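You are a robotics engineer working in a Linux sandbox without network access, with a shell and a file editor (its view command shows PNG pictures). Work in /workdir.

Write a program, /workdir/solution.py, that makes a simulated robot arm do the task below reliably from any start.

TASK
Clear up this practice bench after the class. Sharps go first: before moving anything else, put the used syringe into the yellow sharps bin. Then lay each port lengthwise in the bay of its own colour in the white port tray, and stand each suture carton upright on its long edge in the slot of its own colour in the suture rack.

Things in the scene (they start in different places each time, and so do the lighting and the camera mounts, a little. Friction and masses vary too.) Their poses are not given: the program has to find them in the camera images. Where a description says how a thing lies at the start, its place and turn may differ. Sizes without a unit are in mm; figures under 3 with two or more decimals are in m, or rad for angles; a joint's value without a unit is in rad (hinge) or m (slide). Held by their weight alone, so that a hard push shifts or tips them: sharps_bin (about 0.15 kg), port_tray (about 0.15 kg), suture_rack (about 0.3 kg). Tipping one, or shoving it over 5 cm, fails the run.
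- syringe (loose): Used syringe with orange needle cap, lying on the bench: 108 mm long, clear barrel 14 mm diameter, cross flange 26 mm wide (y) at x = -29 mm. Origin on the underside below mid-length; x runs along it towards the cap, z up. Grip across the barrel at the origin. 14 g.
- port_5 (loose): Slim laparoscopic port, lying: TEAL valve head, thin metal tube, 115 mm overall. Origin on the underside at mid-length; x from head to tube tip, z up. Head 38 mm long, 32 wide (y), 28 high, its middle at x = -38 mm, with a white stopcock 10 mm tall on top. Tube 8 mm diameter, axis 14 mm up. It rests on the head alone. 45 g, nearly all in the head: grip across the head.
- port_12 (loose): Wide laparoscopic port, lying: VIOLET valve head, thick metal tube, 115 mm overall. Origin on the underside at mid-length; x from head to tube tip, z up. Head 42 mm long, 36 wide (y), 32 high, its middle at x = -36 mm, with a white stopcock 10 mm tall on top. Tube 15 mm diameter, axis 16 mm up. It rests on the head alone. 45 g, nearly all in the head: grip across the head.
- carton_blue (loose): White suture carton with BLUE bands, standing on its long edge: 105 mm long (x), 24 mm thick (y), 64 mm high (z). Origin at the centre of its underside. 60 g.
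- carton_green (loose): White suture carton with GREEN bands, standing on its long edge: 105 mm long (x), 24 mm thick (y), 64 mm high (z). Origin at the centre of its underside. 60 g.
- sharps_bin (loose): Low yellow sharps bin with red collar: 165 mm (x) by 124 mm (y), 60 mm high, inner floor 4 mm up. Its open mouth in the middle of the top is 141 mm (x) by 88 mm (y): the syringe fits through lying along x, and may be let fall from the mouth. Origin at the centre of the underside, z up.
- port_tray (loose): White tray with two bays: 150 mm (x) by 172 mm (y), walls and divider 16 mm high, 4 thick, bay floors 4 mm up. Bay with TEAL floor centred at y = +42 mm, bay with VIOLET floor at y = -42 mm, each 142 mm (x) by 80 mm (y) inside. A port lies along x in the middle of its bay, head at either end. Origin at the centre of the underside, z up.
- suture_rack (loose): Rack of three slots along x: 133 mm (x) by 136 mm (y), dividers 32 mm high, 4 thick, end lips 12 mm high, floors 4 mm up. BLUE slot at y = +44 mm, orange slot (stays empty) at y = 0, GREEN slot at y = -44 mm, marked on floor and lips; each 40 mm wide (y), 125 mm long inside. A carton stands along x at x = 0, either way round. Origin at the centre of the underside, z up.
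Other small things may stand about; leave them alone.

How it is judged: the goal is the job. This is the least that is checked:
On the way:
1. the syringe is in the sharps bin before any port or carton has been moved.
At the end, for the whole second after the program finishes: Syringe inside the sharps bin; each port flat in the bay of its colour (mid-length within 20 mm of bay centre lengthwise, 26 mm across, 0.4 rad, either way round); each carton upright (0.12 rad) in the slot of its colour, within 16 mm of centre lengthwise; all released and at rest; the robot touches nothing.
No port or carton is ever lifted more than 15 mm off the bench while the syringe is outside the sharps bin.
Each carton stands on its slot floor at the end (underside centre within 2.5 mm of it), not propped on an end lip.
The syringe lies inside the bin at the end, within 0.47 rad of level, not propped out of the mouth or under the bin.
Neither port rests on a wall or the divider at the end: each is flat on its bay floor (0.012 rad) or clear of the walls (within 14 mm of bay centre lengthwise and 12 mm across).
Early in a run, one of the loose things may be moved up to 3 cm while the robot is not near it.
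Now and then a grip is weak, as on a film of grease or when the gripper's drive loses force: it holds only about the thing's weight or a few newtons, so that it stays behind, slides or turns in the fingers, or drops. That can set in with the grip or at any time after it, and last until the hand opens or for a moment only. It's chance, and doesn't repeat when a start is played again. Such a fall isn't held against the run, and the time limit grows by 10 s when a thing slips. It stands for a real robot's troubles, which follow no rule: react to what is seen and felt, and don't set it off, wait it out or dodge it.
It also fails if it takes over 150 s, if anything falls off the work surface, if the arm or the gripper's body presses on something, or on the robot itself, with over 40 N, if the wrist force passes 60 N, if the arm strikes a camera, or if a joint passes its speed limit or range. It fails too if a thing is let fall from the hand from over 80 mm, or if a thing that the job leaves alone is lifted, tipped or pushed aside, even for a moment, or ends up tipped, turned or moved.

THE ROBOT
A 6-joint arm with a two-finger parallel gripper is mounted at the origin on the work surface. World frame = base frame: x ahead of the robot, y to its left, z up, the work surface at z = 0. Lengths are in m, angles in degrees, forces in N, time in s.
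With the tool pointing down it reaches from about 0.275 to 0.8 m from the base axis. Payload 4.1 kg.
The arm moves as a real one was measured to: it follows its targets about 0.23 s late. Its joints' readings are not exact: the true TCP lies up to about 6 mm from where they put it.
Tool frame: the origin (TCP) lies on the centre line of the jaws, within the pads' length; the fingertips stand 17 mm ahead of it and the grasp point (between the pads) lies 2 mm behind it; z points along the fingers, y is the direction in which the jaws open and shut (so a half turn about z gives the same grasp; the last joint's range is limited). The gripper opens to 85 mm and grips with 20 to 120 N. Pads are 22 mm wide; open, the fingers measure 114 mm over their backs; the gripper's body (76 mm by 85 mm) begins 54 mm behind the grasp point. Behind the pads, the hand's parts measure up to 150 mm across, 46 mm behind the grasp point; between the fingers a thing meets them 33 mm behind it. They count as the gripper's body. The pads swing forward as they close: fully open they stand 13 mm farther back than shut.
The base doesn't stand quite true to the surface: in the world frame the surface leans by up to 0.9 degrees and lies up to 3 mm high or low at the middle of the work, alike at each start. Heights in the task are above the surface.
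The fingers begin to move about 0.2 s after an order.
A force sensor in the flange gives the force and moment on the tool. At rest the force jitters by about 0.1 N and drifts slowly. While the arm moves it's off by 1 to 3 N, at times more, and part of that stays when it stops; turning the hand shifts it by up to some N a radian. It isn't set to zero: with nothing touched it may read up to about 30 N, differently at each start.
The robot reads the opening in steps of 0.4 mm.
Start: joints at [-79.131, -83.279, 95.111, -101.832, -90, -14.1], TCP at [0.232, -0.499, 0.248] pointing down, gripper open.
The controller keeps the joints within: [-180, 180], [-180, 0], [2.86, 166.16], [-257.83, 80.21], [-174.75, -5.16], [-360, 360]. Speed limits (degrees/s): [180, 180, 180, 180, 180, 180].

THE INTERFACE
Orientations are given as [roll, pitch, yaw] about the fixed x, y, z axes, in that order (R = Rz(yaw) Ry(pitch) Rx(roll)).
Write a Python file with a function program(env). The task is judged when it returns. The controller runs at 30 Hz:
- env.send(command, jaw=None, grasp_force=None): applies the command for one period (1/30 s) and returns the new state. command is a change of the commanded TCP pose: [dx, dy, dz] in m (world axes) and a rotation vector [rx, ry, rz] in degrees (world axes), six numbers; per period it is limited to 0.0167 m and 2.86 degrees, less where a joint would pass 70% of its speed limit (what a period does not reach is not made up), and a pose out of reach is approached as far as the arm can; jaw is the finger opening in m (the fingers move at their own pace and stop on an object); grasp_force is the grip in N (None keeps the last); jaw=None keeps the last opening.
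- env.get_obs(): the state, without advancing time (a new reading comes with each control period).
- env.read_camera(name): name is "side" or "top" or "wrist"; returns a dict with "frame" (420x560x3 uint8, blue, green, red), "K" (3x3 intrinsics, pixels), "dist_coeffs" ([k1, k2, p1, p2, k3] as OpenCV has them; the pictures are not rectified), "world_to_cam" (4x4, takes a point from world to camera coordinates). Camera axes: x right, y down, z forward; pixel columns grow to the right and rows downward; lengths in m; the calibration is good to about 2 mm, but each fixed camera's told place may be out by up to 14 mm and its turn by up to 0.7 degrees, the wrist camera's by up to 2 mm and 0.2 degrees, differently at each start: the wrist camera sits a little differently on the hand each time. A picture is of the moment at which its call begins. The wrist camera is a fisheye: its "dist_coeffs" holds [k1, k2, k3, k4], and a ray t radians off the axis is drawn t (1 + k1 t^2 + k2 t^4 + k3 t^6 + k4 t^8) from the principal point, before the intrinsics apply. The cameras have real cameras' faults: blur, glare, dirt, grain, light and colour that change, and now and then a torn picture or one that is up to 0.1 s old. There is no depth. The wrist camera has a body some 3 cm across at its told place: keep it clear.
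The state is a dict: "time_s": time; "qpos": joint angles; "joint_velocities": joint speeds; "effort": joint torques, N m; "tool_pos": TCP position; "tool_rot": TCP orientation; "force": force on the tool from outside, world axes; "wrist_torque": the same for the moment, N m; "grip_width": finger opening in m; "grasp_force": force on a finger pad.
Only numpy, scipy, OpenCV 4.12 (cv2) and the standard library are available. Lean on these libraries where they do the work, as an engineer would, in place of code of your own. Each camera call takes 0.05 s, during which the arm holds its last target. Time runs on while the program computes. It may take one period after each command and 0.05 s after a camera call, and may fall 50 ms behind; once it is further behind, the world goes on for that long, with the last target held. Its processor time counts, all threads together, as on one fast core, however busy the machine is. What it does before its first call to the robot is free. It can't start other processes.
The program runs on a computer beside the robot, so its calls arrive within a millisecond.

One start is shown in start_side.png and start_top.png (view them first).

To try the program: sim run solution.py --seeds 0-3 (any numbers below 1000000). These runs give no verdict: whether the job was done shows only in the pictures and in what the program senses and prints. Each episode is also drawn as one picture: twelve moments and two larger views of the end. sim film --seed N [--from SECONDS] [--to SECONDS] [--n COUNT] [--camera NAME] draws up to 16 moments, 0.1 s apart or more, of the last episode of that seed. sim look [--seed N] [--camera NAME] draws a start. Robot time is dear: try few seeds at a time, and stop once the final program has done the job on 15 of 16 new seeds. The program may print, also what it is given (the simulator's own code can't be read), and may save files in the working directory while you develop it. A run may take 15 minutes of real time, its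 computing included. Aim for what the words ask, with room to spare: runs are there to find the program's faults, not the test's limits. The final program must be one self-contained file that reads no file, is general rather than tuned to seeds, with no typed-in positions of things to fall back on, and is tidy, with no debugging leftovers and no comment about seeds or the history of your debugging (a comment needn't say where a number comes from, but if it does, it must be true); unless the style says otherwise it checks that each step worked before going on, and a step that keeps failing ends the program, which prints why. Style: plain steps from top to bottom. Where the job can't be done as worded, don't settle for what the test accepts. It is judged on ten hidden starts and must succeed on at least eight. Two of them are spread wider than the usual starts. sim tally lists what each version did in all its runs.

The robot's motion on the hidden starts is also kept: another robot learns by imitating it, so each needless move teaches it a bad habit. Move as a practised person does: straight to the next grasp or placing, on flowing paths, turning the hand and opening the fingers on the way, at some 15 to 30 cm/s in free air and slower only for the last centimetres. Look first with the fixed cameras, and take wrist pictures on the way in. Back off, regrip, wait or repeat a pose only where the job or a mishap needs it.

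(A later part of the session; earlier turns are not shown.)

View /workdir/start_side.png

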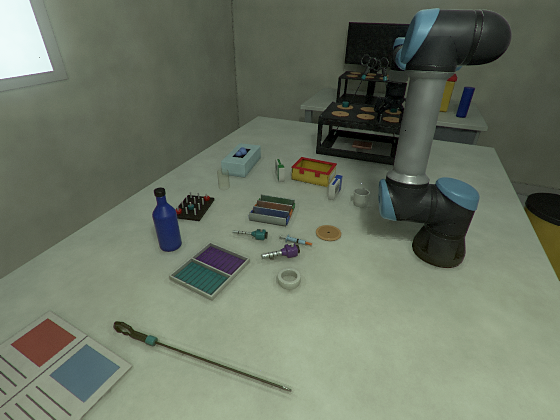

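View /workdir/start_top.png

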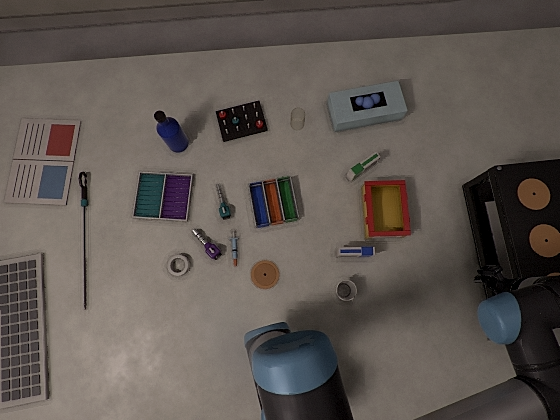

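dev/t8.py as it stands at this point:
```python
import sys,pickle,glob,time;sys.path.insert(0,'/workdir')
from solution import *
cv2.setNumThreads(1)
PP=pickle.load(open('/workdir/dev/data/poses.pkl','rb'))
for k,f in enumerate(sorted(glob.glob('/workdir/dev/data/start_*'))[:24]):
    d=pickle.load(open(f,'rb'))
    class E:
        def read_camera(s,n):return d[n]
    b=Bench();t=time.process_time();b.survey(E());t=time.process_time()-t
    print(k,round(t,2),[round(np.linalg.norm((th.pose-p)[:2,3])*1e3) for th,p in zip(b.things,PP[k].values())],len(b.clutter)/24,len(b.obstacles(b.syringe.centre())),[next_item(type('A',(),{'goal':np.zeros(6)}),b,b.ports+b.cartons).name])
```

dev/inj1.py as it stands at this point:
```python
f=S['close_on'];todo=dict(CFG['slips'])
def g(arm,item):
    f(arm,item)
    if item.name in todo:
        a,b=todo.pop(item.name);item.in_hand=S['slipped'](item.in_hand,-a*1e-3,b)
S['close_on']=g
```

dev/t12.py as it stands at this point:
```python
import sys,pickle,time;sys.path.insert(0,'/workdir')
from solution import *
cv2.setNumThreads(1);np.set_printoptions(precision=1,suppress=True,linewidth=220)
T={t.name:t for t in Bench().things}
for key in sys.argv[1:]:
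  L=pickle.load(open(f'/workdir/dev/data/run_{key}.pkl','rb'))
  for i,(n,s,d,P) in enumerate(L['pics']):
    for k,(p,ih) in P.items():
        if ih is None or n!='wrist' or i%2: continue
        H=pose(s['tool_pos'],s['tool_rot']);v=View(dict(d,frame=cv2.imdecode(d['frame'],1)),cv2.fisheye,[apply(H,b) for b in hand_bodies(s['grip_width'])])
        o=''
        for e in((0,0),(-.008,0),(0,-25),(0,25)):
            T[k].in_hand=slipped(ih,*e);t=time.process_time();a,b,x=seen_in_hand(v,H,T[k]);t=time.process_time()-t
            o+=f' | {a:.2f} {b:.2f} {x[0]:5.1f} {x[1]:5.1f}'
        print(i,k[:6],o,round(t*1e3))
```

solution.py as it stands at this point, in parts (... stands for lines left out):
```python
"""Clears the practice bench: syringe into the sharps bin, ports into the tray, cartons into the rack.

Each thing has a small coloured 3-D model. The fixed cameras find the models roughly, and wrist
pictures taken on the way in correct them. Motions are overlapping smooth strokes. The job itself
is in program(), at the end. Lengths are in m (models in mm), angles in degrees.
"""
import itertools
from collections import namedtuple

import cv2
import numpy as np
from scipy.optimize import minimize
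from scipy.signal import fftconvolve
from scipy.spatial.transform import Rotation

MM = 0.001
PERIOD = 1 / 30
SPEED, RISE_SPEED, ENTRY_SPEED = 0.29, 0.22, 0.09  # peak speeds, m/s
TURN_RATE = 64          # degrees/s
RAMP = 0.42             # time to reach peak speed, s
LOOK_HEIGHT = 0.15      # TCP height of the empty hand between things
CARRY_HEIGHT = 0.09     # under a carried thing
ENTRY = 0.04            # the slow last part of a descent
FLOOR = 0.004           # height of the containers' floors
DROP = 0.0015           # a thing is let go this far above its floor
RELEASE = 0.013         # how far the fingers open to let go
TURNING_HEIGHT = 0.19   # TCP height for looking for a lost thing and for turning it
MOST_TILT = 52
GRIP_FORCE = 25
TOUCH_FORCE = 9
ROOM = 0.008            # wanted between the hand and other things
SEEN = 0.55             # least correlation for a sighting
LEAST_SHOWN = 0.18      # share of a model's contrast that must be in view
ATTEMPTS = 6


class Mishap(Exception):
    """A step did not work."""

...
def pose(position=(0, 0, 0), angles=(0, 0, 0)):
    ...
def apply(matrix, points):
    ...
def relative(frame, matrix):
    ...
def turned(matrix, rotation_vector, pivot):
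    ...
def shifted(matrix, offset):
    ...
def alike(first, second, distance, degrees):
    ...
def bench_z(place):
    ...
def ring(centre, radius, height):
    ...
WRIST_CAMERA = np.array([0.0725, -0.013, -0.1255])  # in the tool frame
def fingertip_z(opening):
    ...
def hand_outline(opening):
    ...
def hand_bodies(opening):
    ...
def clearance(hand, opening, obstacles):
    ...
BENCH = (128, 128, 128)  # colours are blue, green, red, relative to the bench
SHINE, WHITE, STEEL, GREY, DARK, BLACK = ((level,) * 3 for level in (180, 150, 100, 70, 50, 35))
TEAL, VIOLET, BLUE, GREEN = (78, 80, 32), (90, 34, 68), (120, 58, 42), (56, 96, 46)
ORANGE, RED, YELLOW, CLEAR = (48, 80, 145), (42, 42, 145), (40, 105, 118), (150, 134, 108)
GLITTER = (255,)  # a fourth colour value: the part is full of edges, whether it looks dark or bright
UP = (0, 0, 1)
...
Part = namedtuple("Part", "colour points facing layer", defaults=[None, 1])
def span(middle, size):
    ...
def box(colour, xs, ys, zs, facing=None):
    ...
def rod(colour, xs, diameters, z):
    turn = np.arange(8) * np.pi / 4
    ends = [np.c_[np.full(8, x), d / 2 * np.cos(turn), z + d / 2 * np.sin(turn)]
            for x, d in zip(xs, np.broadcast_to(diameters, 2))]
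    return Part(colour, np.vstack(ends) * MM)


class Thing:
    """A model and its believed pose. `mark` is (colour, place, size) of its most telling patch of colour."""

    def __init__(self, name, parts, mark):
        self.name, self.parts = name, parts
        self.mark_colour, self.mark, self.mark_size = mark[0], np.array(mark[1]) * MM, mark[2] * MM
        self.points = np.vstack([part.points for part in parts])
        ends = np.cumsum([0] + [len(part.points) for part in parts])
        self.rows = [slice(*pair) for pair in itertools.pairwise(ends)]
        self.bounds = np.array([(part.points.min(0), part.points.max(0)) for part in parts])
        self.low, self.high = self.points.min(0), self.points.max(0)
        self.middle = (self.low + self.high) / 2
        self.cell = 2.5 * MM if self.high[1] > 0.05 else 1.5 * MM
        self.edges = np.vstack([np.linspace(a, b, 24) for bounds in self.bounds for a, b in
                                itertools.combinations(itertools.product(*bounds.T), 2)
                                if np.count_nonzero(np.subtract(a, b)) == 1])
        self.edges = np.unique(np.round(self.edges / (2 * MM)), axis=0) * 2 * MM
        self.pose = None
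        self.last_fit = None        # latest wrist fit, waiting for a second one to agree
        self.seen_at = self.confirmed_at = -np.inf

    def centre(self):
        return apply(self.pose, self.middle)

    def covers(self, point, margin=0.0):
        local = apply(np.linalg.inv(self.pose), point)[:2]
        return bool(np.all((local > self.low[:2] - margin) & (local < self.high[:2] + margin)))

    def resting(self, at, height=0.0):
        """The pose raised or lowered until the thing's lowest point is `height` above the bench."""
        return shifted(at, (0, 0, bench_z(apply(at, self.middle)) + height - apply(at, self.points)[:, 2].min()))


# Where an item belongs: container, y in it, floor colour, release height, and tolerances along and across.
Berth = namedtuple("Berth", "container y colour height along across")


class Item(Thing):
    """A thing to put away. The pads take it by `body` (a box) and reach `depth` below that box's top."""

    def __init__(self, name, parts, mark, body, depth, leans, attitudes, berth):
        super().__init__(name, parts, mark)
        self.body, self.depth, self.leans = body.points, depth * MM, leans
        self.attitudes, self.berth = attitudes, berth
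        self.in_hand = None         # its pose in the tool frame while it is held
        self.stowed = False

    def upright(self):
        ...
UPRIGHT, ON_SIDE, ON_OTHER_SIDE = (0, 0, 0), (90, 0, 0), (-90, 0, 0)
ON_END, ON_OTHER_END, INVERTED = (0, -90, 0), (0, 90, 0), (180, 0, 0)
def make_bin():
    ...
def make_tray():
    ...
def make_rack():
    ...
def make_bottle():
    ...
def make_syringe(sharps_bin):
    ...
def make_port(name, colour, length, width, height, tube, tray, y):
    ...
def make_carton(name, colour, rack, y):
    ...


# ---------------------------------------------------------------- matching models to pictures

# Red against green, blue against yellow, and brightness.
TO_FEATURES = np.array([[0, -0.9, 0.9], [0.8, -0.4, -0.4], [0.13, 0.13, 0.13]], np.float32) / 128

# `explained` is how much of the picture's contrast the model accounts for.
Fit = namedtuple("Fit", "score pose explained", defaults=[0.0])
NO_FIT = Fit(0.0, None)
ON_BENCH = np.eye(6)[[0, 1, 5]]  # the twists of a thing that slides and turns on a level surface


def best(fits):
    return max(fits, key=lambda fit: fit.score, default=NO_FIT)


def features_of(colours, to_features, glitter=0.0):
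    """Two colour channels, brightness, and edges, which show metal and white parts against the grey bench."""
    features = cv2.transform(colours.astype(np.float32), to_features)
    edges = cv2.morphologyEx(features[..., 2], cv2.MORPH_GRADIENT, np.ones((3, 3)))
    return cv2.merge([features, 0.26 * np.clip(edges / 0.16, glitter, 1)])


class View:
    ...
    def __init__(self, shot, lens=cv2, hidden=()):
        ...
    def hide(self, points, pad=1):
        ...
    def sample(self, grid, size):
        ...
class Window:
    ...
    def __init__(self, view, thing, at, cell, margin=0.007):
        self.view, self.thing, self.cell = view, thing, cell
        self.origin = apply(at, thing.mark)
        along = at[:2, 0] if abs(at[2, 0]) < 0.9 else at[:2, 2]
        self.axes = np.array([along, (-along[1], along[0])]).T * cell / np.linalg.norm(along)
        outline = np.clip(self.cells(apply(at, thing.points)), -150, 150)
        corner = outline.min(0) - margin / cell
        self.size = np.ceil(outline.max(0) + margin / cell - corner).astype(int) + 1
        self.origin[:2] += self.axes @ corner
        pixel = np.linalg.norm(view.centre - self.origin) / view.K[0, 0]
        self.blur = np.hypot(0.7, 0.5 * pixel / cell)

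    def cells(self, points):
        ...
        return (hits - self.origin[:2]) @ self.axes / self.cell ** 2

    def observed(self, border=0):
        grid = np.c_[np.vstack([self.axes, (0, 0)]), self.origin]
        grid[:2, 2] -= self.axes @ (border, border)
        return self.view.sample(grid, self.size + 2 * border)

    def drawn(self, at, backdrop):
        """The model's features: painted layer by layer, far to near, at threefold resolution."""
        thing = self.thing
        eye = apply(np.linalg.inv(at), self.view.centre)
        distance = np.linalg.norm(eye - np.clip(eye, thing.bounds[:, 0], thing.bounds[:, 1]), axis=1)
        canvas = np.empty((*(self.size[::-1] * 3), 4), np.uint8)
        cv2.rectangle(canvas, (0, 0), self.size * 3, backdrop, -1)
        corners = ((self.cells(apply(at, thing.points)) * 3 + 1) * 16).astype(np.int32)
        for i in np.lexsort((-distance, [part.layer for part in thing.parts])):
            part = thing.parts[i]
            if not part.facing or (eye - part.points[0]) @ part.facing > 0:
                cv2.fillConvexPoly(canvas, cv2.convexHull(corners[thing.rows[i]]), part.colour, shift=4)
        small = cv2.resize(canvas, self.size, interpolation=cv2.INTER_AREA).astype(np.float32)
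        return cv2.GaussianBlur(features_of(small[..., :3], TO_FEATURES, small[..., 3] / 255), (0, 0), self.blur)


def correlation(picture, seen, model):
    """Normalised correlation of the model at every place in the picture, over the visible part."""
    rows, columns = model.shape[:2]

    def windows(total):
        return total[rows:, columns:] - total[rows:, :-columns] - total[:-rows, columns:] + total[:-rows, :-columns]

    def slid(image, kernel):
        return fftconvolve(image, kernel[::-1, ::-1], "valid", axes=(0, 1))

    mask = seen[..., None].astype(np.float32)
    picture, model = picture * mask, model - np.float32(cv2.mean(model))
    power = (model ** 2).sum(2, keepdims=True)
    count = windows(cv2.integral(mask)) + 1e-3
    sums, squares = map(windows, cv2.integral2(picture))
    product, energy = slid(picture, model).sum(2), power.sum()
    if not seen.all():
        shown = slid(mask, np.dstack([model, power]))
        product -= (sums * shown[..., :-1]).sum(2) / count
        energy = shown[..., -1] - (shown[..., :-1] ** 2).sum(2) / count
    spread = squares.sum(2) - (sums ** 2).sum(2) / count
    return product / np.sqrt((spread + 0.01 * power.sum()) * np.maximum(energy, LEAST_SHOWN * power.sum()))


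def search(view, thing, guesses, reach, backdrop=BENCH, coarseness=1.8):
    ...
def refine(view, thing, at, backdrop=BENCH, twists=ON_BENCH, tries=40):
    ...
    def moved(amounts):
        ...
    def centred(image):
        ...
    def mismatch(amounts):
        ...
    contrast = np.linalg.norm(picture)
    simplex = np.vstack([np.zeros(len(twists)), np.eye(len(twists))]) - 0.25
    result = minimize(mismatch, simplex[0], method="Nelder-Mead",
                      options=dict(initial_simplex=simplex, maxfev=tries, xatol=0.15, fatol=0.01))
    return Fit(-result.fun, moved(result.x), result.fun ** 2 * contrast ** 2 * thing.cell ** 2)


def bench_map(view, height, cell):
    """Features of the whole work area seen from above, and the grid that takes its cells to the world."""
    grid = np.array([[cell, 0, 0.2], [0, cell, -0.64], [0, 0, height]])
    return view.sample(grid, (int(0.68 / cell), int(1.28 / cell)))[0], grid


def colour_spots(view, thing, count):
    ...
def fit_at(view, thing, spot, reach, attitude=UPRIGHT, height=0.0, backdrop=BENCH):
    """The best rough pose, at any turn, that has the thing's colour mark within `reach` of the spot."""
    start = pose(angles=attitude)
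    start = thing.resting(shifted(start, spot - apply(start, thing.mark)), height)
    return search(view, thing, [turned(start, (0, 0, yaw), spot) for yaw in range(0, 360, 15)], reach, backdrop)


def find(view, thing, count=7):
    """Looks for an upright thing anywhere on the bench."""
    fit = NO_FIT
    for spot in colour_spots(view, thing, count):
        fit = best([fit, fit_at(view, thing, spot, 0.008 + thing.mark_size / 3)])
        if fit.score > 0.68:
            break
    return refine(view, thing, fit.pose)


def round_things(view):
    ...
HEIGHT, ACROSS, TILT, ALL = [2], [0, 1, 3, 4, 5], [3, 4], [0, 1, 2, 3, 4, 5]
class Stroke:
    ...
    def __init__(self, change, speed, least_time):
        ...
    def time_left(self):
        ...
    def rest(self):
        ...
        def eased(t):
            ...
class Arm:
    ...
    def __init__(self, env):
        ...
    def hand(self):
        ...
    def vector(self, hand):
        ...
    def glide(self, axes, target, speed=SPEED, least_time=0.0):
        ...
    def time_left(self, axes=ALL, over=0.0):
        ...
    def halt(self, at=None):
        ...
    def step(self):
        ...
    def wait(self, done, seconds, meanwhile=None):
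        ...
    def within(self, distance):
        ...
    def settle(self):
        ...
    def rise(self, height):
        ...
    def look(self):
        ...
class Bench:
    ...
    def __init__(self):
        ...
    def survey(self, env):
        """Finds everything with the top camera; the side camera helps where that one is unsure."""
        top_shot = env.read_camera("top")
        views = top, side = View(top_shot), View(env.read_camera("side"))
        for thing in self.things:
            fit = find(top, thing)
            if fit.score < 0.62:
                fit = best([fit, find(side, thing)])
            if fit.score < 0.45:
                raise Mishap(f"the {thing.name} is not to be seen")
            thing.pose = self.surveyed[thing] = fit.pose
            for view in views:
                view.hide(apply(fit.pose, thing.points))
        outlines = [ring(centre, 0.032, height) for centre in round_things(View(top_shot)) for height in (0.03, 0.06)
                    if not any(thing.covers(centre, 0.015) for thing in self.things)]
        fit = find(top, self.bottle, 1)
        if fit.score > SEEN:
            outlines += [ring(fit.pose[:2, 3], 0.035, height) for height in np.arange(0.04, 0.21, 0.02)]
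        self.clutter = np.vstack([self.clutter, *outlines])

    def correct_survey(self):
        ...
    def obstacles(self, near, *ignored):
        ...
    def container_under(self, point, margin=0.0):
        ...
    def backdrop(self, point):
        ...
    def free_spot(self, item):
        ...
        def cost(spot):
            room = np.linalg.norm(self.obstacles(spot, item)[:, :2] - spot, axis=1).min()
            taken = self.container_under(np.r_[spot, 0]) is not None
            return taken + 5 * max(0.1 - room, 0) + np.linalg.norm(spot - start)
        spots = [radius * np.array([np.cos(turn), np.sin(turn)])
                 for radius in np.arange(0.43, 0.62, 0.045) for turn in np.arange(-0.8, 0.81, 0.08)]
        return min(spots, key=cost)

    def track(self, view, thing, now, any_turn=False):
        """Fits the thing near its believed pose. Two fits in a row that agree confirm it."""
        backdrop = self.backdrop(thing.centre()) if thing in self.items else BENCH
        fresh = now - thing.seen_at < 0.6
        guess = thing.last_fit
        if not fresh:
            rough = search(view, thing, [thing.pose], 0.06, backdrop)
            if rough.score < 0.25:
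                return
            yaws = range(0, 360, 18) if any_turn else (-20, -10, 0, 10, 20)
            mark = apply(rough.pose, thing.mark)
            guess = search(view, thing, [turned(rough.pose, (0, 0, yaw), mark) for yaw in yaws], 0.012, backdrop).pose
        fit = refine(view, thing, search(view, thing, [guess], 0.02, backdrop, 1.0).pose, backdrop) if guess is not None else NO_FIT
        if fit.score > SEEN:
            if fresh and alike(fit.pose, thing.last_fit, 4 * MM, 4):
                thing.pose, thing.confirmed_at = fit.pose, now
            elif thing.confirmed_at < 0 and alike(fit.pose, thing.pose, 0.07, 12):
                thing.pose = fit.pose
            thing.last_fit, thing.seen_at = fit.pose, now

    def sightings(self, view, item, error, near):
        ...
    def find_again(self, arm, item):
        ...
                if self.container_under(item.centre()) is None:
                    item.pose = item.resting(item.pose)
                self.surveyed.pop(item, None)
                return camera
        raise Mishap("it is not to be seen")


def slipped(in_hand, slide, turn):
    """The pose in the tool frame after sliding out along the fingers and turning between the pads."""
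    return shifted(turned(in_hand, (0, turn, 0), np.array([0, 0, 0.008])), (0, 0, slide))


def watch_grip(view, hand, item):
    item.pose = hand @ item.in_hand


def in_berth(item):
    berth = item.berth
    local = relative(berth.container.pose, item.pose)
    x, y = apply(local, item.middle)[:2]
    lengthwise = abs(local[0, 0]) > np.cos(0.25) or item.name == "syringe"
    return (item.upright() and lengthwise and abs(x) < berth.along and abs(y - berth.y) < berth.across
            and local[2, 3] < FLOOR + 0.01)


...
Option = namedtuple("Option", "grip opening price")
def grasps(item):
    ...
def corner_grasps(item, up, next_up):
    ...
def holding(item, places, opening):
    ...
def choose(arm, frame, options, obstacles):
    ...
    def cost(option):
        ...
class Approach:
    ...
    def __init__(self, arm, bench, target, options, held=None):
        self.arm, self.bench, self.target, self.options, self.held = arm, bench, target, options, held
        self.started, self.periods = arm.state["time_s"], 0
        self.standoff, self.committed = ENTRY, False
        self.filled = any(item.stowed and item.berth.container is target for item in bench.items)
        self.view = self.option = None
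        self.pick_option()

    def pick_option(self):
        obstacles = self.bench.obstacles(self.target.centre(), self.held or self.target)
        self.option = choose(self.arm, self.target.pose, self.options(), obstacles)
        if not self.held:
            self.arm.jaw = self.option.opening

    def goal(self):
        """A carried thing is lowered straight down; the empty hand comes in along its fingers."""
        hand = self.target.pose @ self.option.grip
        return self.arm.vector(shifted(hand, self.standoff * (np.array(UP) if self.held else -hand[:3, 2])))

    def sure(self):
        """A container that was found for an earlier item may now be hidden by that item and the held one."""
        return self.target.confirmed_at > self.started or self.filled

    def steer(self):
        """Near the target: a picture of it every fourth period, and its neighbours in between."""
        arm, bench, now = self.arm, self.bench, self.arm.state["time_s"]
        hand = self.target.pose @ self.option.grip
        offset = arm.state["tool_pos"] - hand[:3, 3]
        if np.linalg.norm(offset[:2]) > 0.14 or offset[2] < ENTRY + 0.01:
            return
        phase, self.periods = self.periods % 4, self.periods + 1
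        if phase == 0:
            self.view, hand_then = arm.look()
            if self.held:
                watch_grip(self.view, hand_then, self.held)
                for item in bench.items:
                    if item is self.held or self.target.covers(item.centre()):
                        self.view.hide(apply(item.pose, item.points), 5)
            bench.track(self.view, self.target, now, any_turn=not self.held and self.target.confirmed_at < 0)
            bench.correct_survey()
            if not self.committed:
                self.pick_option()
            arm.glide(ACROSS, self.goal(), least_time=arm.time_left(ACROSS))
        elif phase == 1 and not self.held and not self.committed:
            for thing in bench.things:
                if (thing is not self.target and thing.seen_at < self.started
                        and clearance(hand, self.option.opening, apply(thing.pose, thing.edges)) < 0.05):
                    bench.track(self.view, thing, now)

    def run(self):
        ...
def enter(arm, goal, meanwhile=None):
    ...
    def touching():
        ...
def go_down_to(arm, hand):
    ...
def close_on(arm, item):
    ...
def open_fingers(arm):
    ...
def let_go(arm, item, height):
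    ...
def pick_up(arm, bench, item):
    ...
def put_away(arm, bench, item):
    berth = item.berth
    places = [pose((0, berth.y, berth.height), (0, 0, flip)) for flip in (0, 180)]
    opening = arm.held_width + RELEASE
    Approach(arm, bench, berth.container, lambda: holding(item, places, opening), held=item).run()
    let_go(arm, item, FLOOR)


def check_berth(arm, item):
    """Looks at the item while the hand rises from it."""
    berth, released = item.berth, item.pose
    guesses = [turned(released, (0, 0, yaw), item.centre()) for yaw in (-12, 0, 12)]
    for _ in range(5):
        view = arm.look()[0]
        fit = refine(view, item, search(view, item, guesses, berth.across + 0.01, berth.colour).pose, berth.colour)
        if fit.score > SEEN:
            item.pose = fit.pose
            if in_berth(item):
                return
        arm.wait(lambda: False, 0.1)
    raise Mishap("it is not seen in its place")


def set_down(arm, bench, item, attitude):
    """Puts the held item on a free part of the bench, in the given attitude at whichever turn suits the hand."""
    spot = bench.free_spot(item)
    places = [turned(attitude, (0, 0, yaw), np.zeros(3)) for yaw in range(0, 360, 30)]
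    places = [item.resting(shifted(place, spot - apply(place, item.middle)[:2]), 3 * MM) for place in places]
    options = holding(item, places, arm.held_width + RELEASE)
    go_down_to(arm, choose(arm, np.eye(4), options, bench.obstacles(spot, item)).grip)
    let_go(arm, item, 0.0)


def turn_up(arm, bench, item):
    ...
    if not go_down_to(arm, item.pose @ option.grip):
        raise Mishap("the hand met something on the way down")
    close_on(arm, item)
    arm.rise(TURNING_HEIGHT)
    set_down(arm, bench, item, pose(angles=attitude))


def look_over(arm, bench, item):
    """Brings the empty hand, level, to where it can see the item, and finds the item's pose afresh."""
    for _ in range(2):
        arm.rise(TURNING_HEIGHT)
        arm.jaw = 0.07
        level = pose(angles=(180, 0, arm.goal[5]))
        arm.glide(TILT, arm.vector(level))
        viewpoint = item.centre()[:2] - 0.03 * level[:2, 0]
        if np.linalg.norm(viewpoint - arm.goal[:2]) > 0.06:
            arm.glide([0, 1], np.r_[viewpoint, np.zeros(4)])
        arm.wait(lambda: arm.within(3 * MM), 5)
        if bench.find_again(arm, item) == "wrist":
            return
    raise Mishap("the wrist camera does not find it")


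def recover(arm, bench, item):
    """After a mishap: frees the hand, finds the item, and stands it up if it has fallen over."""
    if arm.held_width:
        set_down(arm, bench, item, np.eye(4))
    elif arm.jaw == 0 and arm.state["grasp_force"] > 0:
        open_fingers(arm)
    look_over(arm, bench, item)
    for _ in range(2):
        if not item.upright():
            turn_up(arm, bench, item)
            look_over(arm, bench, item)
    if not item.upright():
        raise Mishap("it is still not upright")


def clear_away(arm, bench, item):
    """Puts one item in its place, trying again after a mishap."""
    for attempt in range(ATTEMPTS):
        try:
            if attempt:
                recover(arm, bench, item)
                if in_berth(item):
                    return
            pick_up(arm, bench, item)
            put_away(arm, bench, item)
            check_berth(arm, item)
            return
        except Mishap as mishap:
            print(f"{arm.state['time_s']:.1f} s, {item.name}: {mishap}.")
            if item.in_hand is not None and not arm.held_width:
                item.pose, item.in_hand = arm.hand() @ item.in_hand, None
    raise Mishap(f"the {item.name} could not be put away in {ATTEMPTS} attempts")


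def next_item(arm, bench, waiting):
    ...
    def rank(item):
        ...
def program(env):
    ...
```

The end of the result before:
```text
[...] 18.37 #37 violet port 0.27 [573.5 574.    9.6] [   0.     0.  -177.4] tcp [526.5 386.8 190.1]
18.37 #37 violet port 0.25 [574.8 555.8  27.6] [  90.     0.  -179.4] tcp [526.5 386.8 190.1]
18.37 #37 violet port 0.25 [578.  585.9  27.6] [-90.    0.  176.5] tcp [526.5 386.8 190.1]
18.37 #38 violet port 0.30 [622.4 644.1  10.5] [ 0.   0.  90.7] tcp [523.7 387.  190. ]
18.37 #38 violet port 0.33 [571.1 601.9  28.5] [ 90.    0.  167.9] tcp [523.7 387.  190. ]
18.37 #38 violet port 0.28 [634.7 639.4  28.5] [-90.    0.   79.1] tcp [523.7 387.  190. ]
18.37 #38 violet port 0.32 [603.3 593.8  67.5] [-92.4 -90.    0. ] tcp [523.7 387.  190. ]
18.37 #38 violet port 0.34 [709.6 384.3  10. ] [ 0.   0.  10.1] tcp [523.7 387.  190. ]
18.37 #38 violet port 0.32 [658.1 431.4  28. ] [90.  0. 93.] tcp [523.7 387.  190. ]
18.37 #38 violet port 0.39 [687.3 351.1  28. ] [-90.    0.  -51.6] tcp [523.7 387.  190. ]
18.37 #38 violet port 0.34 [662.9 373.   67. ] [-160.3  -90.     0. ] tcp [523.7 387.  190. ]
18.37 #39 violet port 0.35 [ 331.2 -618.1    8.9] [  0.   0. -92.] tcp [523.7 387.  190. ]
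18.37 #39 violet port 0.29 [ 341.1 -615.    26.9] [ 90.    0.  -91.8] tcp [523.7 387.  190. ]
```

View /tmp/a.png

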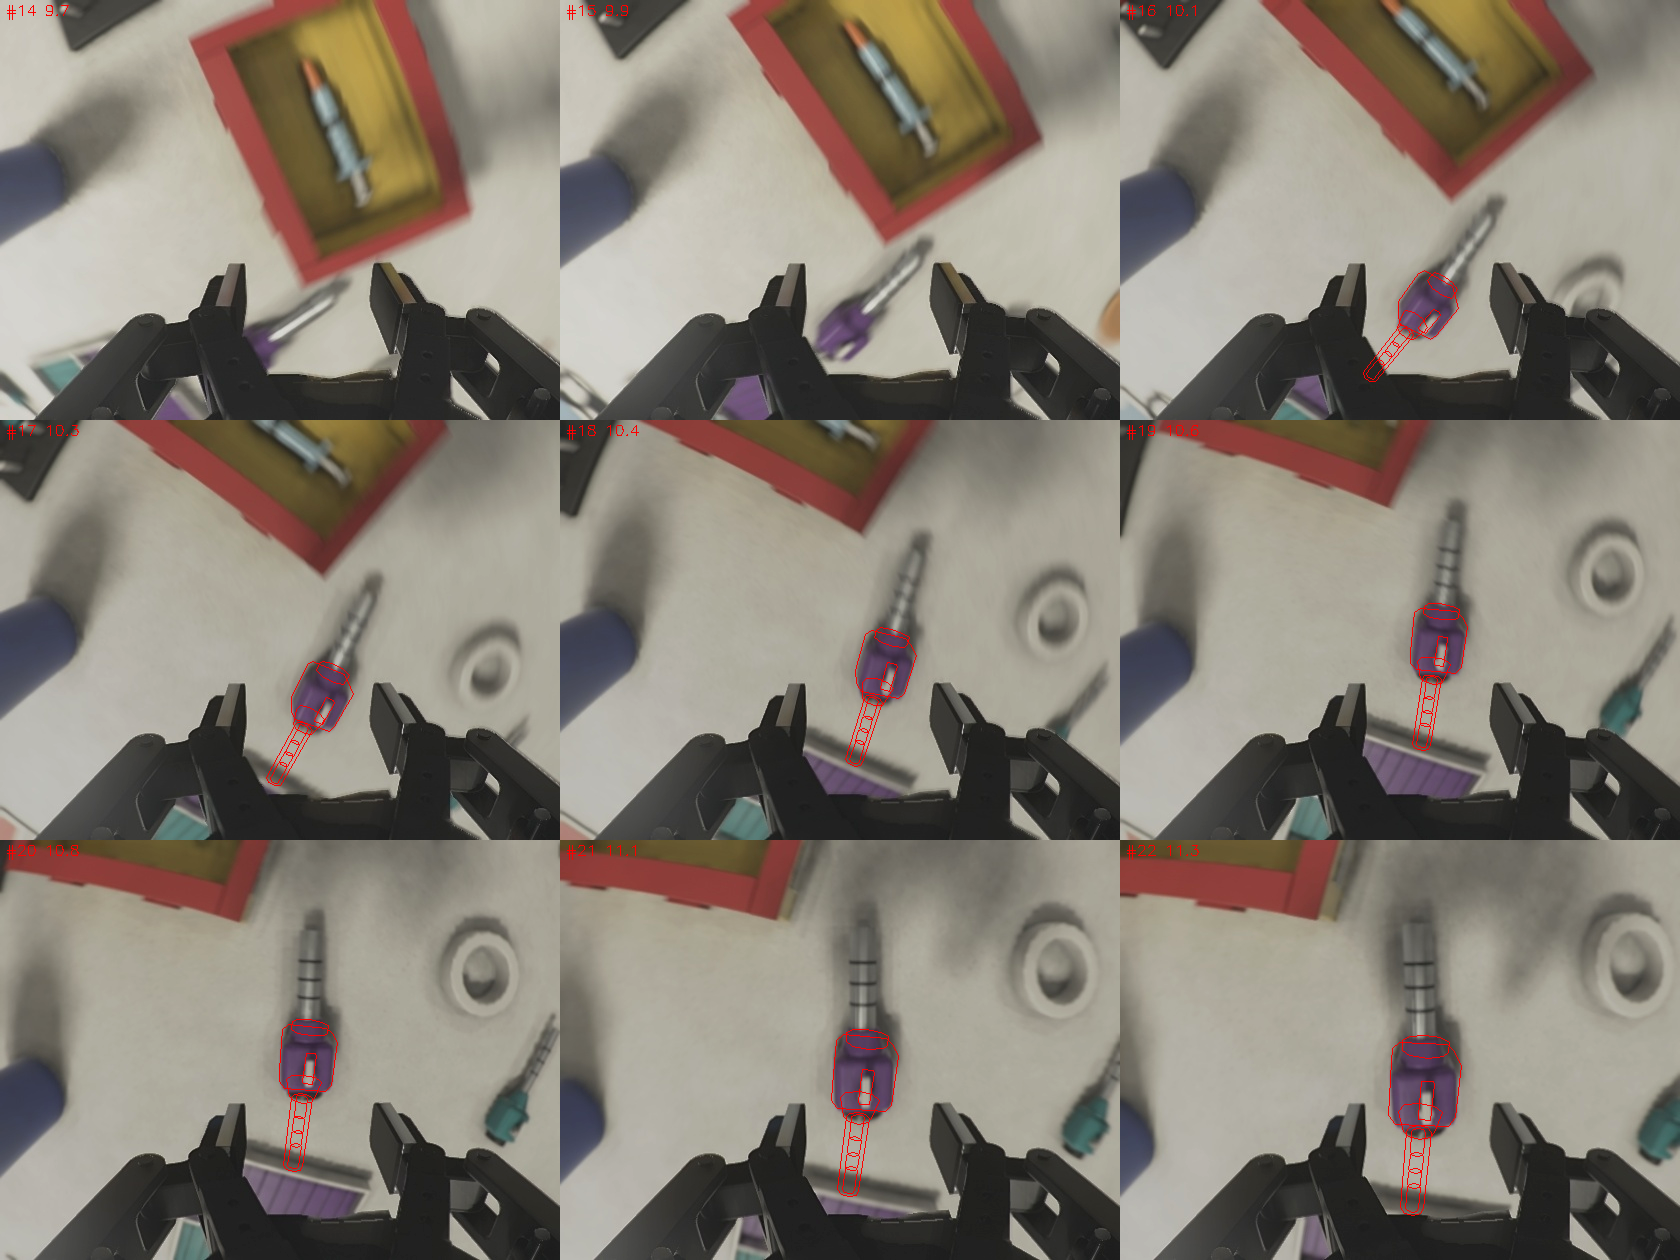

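```bash
cd /workdir; python3 - <<'E'
s=open('solution.py').read()
def rep(a,b,n=1):
    global s
    assert s.count(a)==n,(a,s.count(a));s=s.replace(a,b)
def between(a,b,new):
    global s
    i=s.index(a);j=s.index(b,i);s=s[:i]+new+s[j:]
between('# `explained` is','def features_of','''# `score` is the correlation of model and picture; `merit` also counts how much of the picture is explained.
Fit = namedtuple("Fit", "score merit pose")
NO_FIT = Fit(0.0, 0.0, None)


def best(fits):
    return max(fits, key=lambda fit: fit.merit, default=NO_FIT)


''')
between('    def drawn(self','def bench_map','''    def canvas(self, colour):
        """A plain background at threefold resolution."""
        canvas = np.empty((*(self.size[::-1] * 3), 4), np.uint8)
        return cv2.rectangle(canvas, (0, 0), self.size * 3, colour, -1)

    def paint(self, canvas, thing, at):
        """Paints a model layer by layer, far to near."""
        eye = apply(np.linalg.inv(at), self.view.centre)
        distance = np.linalg.norm(eye - np.clip(eye, thing.bounds[:, 0], thing.bounds[:, 1]), axis=1)
        corners = ((self.cells(apply(at, thing.points)) * 3 + 1) * 16).astype(np.int32)
        for i in np.lexsort((-distance, [part.layer for part in thing.parts])):
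            part = thing.parts[i]
            if not part.facing or (eye - part.points[0]) @ part.facing > 0:
                cv2.fillConvexPoly(canvas, cv2.convexHull(corners[thing.rows[i]]), part.colour, shift=4)
        return canvas

    def expected(self, canvas):
        """The features that the camera would show of a painting."""
        small = cv2.resize(canvas, self.size, interpolation=cv2.INTER_AREA)
        return cv2.GaussianBlur(features_of(small[..., :3], TO_FEATURES, small[..., 3] / np.float32(255)),
                                (0, 0), self.blur)


def correlation(picture, seen, model):
    """At every place in the picture: the correlation with the model's visible part, and the picture's contrast."""
    rows, columns = model.shape[:2]

    def windows(total):
        return total[rows:, columns:] - total[rows:, :-columns] - total[:-rows, columns:] + total[:-rows, :-columns]

    def slid(image, kernel):
        return fftconvolve(image, kernel[::-1, ::-1], "valid", axes=(0, 1))

    mask = seen[..., None].astype(np.float32)
    picture, model = picture * mask, model - np.float32(cv2.mean(model))
    power = (model ** 2).sum(2, keepdims=True)
    count = windows(cv2.integral(mask)) + 1e-3
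    sums, squares = map(windows, cv2.integral2(picture))
    product, energy = slid(picture, model).sum(2), power.sum()
    if not seen.all():
        shown = slid(mask, np.dstack([model, power]))
        product -= (sums * shown[..., :-1]).sum(2) / count
        energy = shown[..., -1] - (shown[..., :-1] ** 2).sum(2) / count
    contrast = squares.sum(2) - (sums ** 2).sum(2) / count + 0.01 * power.sum()
    return product / np.sqrt(contrast * np.maximum(energy, LEAST_SHOWN * power.sum())), contrast


def search(view, thing, guesses, reach, backdrop=BENCH, coarseness=1.8):
    """The best of the guessed poses, each slid up to `reach` along the bench."""
    fits, cell = [], coarseness * thing.cell
    border = int(reach / cell)
    for guess in guesses:
        window = Window(view, thing, guess, cell)
        picture, seen = window.observed(border)
        if seen.any():
            model = window.expected(window.paint(window.canvas(backdrop), thing, guess))
            scores, contrast = correlation(picture, seen, model)
            _, score, _, (column, row) = cv2.minMaxLoc(scores)
            fits.append(Fit(score, score ** 4 * contrast[row, column] * cell ** 2,
                            shifted(guess, window.axes @ (column - border, row - border))))
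    return best(fits)


def refine(view, thing, at, behind=None):
    """Slides and turns the pose until the model correlates best with the picture.

    What a container `behind` the thing explains is first taken out of both.
    """
    if at is None:
        return NO_FIT
    window = Window(view, thing, at, thing.cell)
    picture, seen = window.observed()
    visible = np.flatnonzero(seen)
    if len(visible) < 0.15 * seen.size:
        return NO_FIT
    evenly = np.full(len(visible), 1 / len(visible), np.float32)
    pivot = apply(at, (thing.middle + thing.mark) / 2)
    background = window.canvas(BENCH)
    if behind:
        window.paint(background, behind, behind.pose)

    def centred(image):
        values = image.reshape(-1, 4).take(visible, axis=0)
        return (values - evenly @ values).ravel()

    def foreground(image):
        values = centred(image)
        return values - pattern * (pattern @ values / (pattern @ pattern + 0.1))

    def moved(amounts):
        return shifted(turned(at, (0, 0, 3.5 * amounts[2]), pivot), 1.3 * thing.cell * amounts[:2])

    def mismatch(amounts):
        model = foreground(window.expected(window.paint(background.copy(), thing, moved(amounts))))
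        return -(picture @ model) / (contrast * np.linalg.norm(model) + 1e-6)

    whole = window.expected(window.paint(background.copy(), thing, at))
    if (centred(whole) ** 2).sum() < thing.least_shown * ((whole - cv2.mean(whole)) ** 2).sum():
        return NO_FIT
    pattern = centred(window.expected(background))
    picture = foreground(picture)
    contrast = np.linalg.norm(picture)
    simplex = np.vstack([np.zeros(3), np.eye(3)]) - 0.25
    result = minimize(mismatch, simplex[0], method="Nelder-Mead",
                      options=dict(initial_simplex=simplex, maxfev=40, xatol=0.15, fatol=0.01))
    return Fit(-result.fun, result.fun ** 4 * (contrast * thing.cell) ** 2, moved(result.x))


''')
rep("        self.view, self.thing, self.cell = view, thing, cell\n","        self.view, self.cell = view, cell\n")
rep("        self.cell = 2.5 * MM if self.high[1] > 0.05 else 1.5 * MM\n","")
rep('''patch of colour."""

    def __init__(self, name, parts, mark):''','''patch of colour."""
    cell = 2.5 * MM         # resolution at which it is compared with pictures
    least_shown = 0.18      # share of its contrast that must be in view

    def __init__(self, name, parts, mark):''')
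rep('''below that box's top."""
''','''below that box's top."""
    cell = 1.5 * MM
    least_shown = 0.45
''')
rep("LEAST_SHOWN * power.sum()","Thing.least_shown * power.sum()")
between("LEAST_SHOWN = 0.18","ATTEMPTS","")
rep("        fit = best([fit, fit_at(view, thing, spot, 0.008 + thing.mark_size / 3)])","        fit = max(fit, fit_at(view, thing, spot, 0.008 + thing.mark_size / 3), key=by_score)")
rep("                fit = best([fit, find(side, thing)])","                fit = max(fit, find(side, thing), key=by_score)")
rep('''def best(fits):
''','''by_score = operator.attrgetter("score")


def best(fits):
    """The best of several explanations of the same part of a picture."""
''')
rep("None)\n\n\nby_score","None)\nby_score")
rep("import itertools\n","import itertools\nimport operator\n")
between("    def track(self","def slipped",'''    def locate(self, view, thing, guesses, reach):
        """A precise fit from good guesses, allowing for a container round an item."""
        place = apply(guesses[0], thing.middle)
        backdrop, behind = (self.backdrop(place), self.container_under(place, 0.02)) if thing in self.items else (BENCH, None)
        return refine(view, thing, search(view, thing, guesses, reach, backdrop, 1.0).pose, behind)

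    def track(self, view, thing, now):
        """Fits the thing near its believed pose. Two fits in a row that agree confirm it."""
        is_item = thing in self.items
        fresh = now - thing.seen_at < 0.6
        guess = thing.last_fit if fresh else thing.pose
        if not fresh and not (is_item and self.container_under(thing.centre(), 0.02)):
            rough = search(view, thing, [guess], 0.06)
            if rough.score < 0.25:
                return
            yaws = range(0, 360, 18) if is_item and rough.score < 0.6 else (-20, -10, 0, 10, 20)
            guess = search(view, thing, thing.turns(rough.pose, yaws), 0.012).pose
        fit = self.locate(view, thing, thing.turns(guess, (0, 180) if is_item else (0,)), 0.016)
        if fit.score > SEEN:
            if fresh and alike(fit.pose, thing.last_fit, 4 * MM, 4):
                thing.pose, thing.confirmed_at = fit.pose, now
            elif thing.confirmed_at < 0 and alike(fit.pose, thing.pose, 0.07, 12):
                thing.pose = fit.pose
            thing.last_fit, thing.seen_at = fit.pose, now

    def find_near(self, view, item, place):
        """The item in any attitude near a place, which may be in or on a container."""
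        container = self.container_under(place, 0.07)
        grounds = [(0.0, BENCH)]
        if container:
            grounds += [(height, colour) for height in (FLOOR, container.high[2]) for colour in {self.backdrop(place)}]
        rough = [fit_at(view, item, place, 0.08, attitude, *ground) for attitude in item.attitudes for ground in grounds]
        rough = sorted((fit for fit in rough if fit.score > 0.3), key=by_score)[-8:]
        fits = [refine(view, item, fit.pose, container) for fit in rough]
        return [fit for fit in fits if fit.score > SEEN and self.supported(item, fit.pose)]

    def supported(self, item, at):
        """Whether a pose off the bench has a container under it, and one on the bench has none."""
        centre = apply(at, item.middle)
        raised = apply(at, item.points)[:, 2].min() - bench_z(centre) > FLOOR / 2
        return bool(self.container_under(centre, 0.02)) if raised else not self.container_under(centre, -0.01)

    def find_anywhere(self, view, item, error):
        """The item in any attitude on the open bench, in a view that has everything displaced by -error."""
        for thing in self.things:
            if thing is not item:
                view.hide(apply(shifted(thing.pose, -error), thing.points))
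        rough = [fit_at(view, item, spot, 0.04, attitude)
                 for spot in colour_spots(view, item, 2) for attitude in item.attitudes]
        fits = [refine(view, item, fit.pose) for fit in sorted(rough, key=by_score)[-4:]]
        return [fit._replace(pose=shifted(fit.pose, error)) for fit in fits if fit.score > SEEN]

    def find_again(self, arm, item):
        """Looks for a lost item. True if the wrist camera sees it; failing that, a fixed camera may place it roughly."""
        view = arm.look()[0]
        fits = self.find_near(view, item, item.centre())
        if best(fits).score < 0.7:
            fits += self.find_anywhere(view, item, np.zeros(2))
        from_hand = bool(fits)
        for camera in ("top", "side"):
            fits = fits or self.find_anywhere(View(arm.env.read_camera(camera)), item, self.survey_error)
        if fits:
            item.pose = max(fits, key=lambda fit: fit.merit * (1.15 if fit.pose[2, 2] > 0.7 else 1)).pose
            self.surveyed.pop(item, None)
        return from_hand


''')
rep('''    def covers(self''','''    def turns(self, at, yaws):
        """The pose turned about the colour mark by each of the angles."""
        return [turned(at, (0, 0, yaw), apply(at, self.mark)) for yaw in yaws]

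    def covers(self''')
rep("[turned(start, (0, 0, yaw), spot) for yaw in range(0, 360, 15)]","thing.turns(start, range(0, 360, 15))")
rep(", now, any_turn=not self.held and self.target.confirmed_at < 0)",", now)")
between("def check_berth","def set_down",'''def check_berth(arm, bench, item):
    """Looks at the item while the hand rises from it."""
    guesses = item.turns(item.pose, (0, -10, 10))
    for _ in range(5):
        fit = bench.locate(arm.look()[0], item, guesses, item.berth.across + 0.01)
        if fit.score > SEEN:
            item.pose = fit.pose
            if in_berth(item):
                return
        arm.wait(lambda: False, 0.1)
    raise Mishap("it is not seen in its place")


''')
rep("check_berth(arm, item)","check_berth(arm, bench, item)")
between("def look_over","def recover",'''def look_over(arm, bench, item):
    """Brings the empty hand, level, to where it can see the item, and finds the item's pose afresh."""
    arm.jaw = 0.07
    arm.rise(TURNING_HEIGHT)
    level = pose(angles=(180, 0, arm.goal[5]))
    arm.glide(TILT, arm.vector(level))
    for back, slack in ((0.02, 0.06), (0.12, 0.0), (0.02, 0.0)):
        viewpoint = item.centre()[:2] - back * level[:2, 0]
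        viewpoint *= np.clip(np.linalg.norm(viewpoint), 0.34, 0.74) / np.linalg.norm(viewpoint)
        if np.linalg.norm(viewpoint - arm.goal[:2]) > slack:
            arm.glide([0, 1], np.r_[viewpoint, np.zeros(4)])
        arm.wait(lambda: arm.within(3 * MM), 6)
        if bench.find_again(arm, item):
            return
    raise Mishap("it is not to be seen")


''')
between("    def pick_option","    def goal(self)",'''    def pick_option(self):
        """Once on the way down the hand keeps to its pose, even if the item turns out to lie the other way round."""
        frame, options = self.target.pose, self.options()
        if self.committed:
            options = [option for option in options if option.opening == self.option.opening
                       and option.price == self.option.price and alike(frame @ option.grip, self.hand, 0.02, 9)]
        if options:
            self.option = choose(self.arm, frame, options, self.bench.obstacles(frame[:3, 3], self.held or self.target))
            self.hand = frame @ self.option.grip
        if not self.held:
            self.arm.jaw = self.option.opening

''')
rep('''        hand = self.target.pose @ self.option.grip
        return self.arm.vector(shifted(hand, self.standoff * (np.array(UP) if self.held else -hand[:3, 2])))''','''        return self.arm.vector(shifted(self.hand, self.standoff * (np.array(UP) if self.held else -self.hand[:3, 2])))''')
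rep('''        hand = self.target.pose @ self.option.grip
        offset = arm.state["tool_pos"] - hand[:3, 3]''','''        offset = arm.state["tool_pos"] - self.hand[:3, 3]''')
rep("            if not self.committed:\n                self.pick_option()\n","            self.pick_option()\n")
rep("clearance(hand, self.option.opening, apply","clearance(self.hand, self.option.opening, apply")
rep("self.view = self.option = None","self.view = self.option = self.hand = None")
rep("                watch_grip(self.view, hand_then, self.held)\n","                self.held.pose = hand_then @ self.held.in_hand\n")
between("def watch_grip","def in_berth","")
i=s.index("def slipped");j=s.index("def in_berth");sl=s[i:j];s=s[:i]+s[j:]
open('solution.py','w').write(s)
t=open('dev/inj1.py').read().replace("S['slipped'](item.in_hand,-a*1e-3,b)","S['shifted'](S['turned'](item.in_hand,(0,b,0),np.array([0,0,.008])),(0,0,-a*1e-3))")
open('dev/inj1.py','w').write(t)
E
cat > dev/t13.py <<'E'
import sys,pickle,time;sys.path.insert(0,'/workdir')
from solution import *
cv2.setNumThreads(1);np.set_printoptions(precision=1,suppress=True,linewidth=220)
def load(key,i,B):
    n,s,d,P=pickle.load(open(f'/workdir/dev/data/run_{key}.pkl','rb'))['pics'][i]
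    if B:
        for t in B.things: t.pose=P[t.name][0]
    H=pose(s['tool_pos'],s['tool_rot']);return View(dict(d,frame=cv2.imdecode(d['frame'],1)),cv2.fisheye,[apply(H,b) for b in hand_bodies(s['grip_width'])]),s['time_s']
def fmt(p): return f"{p[:3,3]*1e3} up{np.round(p[2,:3])} yaw {np.degrees(np.arctan2(p[1,0],p[0,0])):.1f}" if p is not None else None
if __name__=='__main__':
  B=Bench();load('c_1967',14,B);it=B.ports[0];print(fmt(it.pose))
  for i in range(14,23):
    v,t=load('c_1967',i,None);c=time.process_time();B.track(v,it,t);print(i,fmt(it.last_fit),it.confirmed_at==t,round((time.process_time()-c)*1e3))
  for key,i,n in(('c_1967',37,0),('b_930',22,0),('a_930',20,0),('a_930',38,0),('b_930',68,3),('b_930',39,0),('b_930',61,1),('b_930',84,3),('b_930',105,2)):
    B=Bench();v,t=load(key,i,B);it=(B.ports+B.cartons)[n];c=time.process_time();print(key,i)
    for f in sorted(B.find_near(v,it,it.centre()),key=lambda f:-f.merit)[:3]:print('   ',round(f.score,2),round(f.merit*1e6),fmt(f.pose))
    f=B.locate(v,it,it.turns(it.pose,(0,-10,10)),.02);print('    locate',round(f.score,2),fmt(f.pose),round(time.process_time()-c,2))
E
OMP_NUM_THREADS=1 python3 dev/t13.py;OMP_NUM_THREADS=1 python3 dev/t8.py
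```

```text
[573.7 215.8   7.9] up[0. 0. 1.] yaw -78.9
14 None False 160
15 [562.4 213.1   7.9] up[0. 0. 1.] yaw -79.9 False 129
16 [562.3 211.3   7.9] up[0. 0. 1.] yaw -79.9 True 66
17 [562.8 211.8   7.9] up[0. 0. 1.] yaw -79.5 True 72
18 [561.9 212.3   7.9] up[0. 0. 1.] yaw -79.7 True 69
19 [562.  212.8   7.9] up[0. 0. 1.] yaw -80.9 True 69
20 [561.9 212.8   7.9] up[0. 0. 1.] yaw -79.9 True 64
21 [561.3 212.8   7.9] up[0. 0. 1.] yaw -81.0 True 76
22 [561.7 212.4   7.9] up[0. 0. 1.] yaw -80.9 True 63
c_1967 37
    0.59 9 [615.8 375.7  12.2] up[0. 0. 1.] yaw -7.1
    0.58 8 [616.3 375.7  24.2] up[0. 0. 1.] yaw -7.0
    locate 0.35 [564.4 411.1  11.8] up[-0. -0.  1.] yaw 116.1 3.42
b_930 22
    0.77 35 [ 442.3 -104.5    6.4] up[0. 0. 1.] yaw 73.4
    0.73 32 [ 457.9 -108.9   24.4] up[ 0. -1.  0.] yaw 73.7
    0.72 28 [427.3 -99.5  24.4] up[0. 1. 0.] yaw 73.4
    locate 0.67 [444.1 -96.8  33.7] up[0. 0. 1.] yaw 72.6 0.74
a_930 20
    0.77 38 [ 444.7 -104.2    6.4] up[0. 0. 1.] yaw 70.2
    0.72 33 [ 459.7 -109.7   24.4] up[ 0. -1.  0.] yaw 70.3
    0.71 29 [429.5 -98.9  24.4] up[0. 1. 0.] yaw 70.3
    locate 0.67 [446.3 -96.9  33.7] up[0. 0. 1.] yaw 70.1 1.03
a_930 38
    0.78 46 [462.7 -87.4  24.3] up[0. 1. 0.] yaw 116.5
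    0.8 44 [491.6 -72.9  24.3] up[ 0. -1.  0.] yaw 116.8
    0.72 28 [476.8 -79.6   6.3] up[0. 0. 1.] yaw 116.4
    locate 0.22 [ 421.5 -199.7   63.4] up[1. 0. 0.] yaw -28.7 0.94
b_930 68
    0.86 45 [653.  149.5   8.1] up[0. 0. 1.] yaw -97.7
    0.76 35 [645.2  91.5  72.1] up[ 0.  0. -1.] yaw 82.4
    0.6 15 [692.2 134.8  20.1] up[ 0. -1.  0.] yaw 159.0
    locate 0.7 [653.6 166.1  47. ] up[ 0. -0.  1.] yaw -97.8 1.67
b_930 39
    0.78 18 [ 480.8 -351.3   12. ] up[0. 0. 1.] yaw -3.1
    0.64 9 [ 480.2 -366.3   30. ] up[ 0. -1.  0.] yaw -4.3
    0.64 8 [ 483.3 -333.9   30. ] up[0. 1. 0.] yaw -5.3
    locate 0.81 [ 481.2 -351.1   11.6] up[-0.  0.  1.] yaw -3.3 2.16
b_930 61
    locate 0.0 None 3.54
b_930 84
    0.84 25 [ 687.2 -143.    13. ] up[0. 0. 1.] yaw -179.3
    0.58 9 [ 665.6 -172.7   73. ] up[ 0.  0. -1.] yaw 149.2
    locate 0.83 [ 687.5 -143.2   13.5] up[-0.  0.  1.] yaw -179.4 5.81
b_930 105
    0.75 21 [682.2 -55.7  12.6] up[0. 0. 1.] yaw 1.7
    0.57 5 [688.5 -52.6  40.6] up[0. 0. 1.] yaw -1.3
    locate 0.76 [682.6 -56.1  13.1] up[-0.  0.  1.] yaw 0.8 6.01
0 1.08 [1, 1, 1, 1, 1, 1, 2, 1] 13.0 1273 ['violet port']
1 1.99 [0, 1, 10, 0, 0, 1, 3, 1] 13.0 1796 ['teal port']
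2 1.85 [1, 1, 5, 0, 1, 3, 1, 0] 13.0 791 ['teal port']
3 2.07 [0, 2, 1, 0, 1, 0, 0, 1] 9.0 1303 ['teal port']
4 1.47 [0, 0, 5, 1, 0, 1, 2, 0] 2.0 2532 ['violet port']
5 2.03 [0, 2, 4, 0, 0, 2, 2, 0] 13.0 1478 ['violet port']
6 1.1 [0, 1, 2, 0, 0, 2, 1, 0] 13.0 1748 ['teal port']
7 2.41 [1, 1, 13, 0, 0, 1, 2, 17] 13.0 2191 ['violet port']
8 1.61 [0, 0, 1, 1, 0, 1, 1, 0] 13.0 1152 ['violet port']
9 1.6 [0, 1, 6, 0, 0, 2, 1, 0] 13.0 2484 ['violet port']
10 1.25 [1, 1, 1, 1, 0, 1, 0, 0] 13.0 1895 ['teal port']
11 0.94 [1, 1, 11, 1, 0, 1, 1, 0] 13.0 1457 ['teal port']
12 2.3 [1, 2, 3, 0, 0, 1, 1, 0] 13.0 2221 ['teal port']
13 1.81 [1, 1, 3, 1, 1, 0, 2, 0] 13.0 2245 ['teal port']
14 2.29 [0, 1, 6, 0, 0, 64, 2, 0] 13.0 1219 ['teal port']
15 2.45 [1, 1, 3, 0, 0, 2, 2, 21] 13.0 1747 ['violet port']
16 2.18 [0, 1, 1, 0, 0, 4, 0, 1] 13.0 1395 ['violet port']
17 2.22 [0, 0, 1, 0, 0, 1, 69, 1] 13.0 1551 ['violet port']
18 1.17 [1, 0, 4, 0, 1, 1, 3, 0] 13.0 2186 ['violet port']
19 1.41 [0, 0, 1, 0, 1, 5, 0, 0] 13.0 2401 ['teal port']
20 1.24 [0, 0, 1, 1, 1, 1, 1, 0] 13.0 681 ['teal port']
21 2.64 [1, 2, 4, 0, 0, 2, 3, 0] 4.0 1583 ['violet port']
22 2.17 [0, 1, 5, 0, 1, 1, 0, 0] 15.0 1035 ['violet port']
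23 2.49 [0, 1, 3, 0, 1, 5, 0, 1] 4.0 1842 ['violet port']
```

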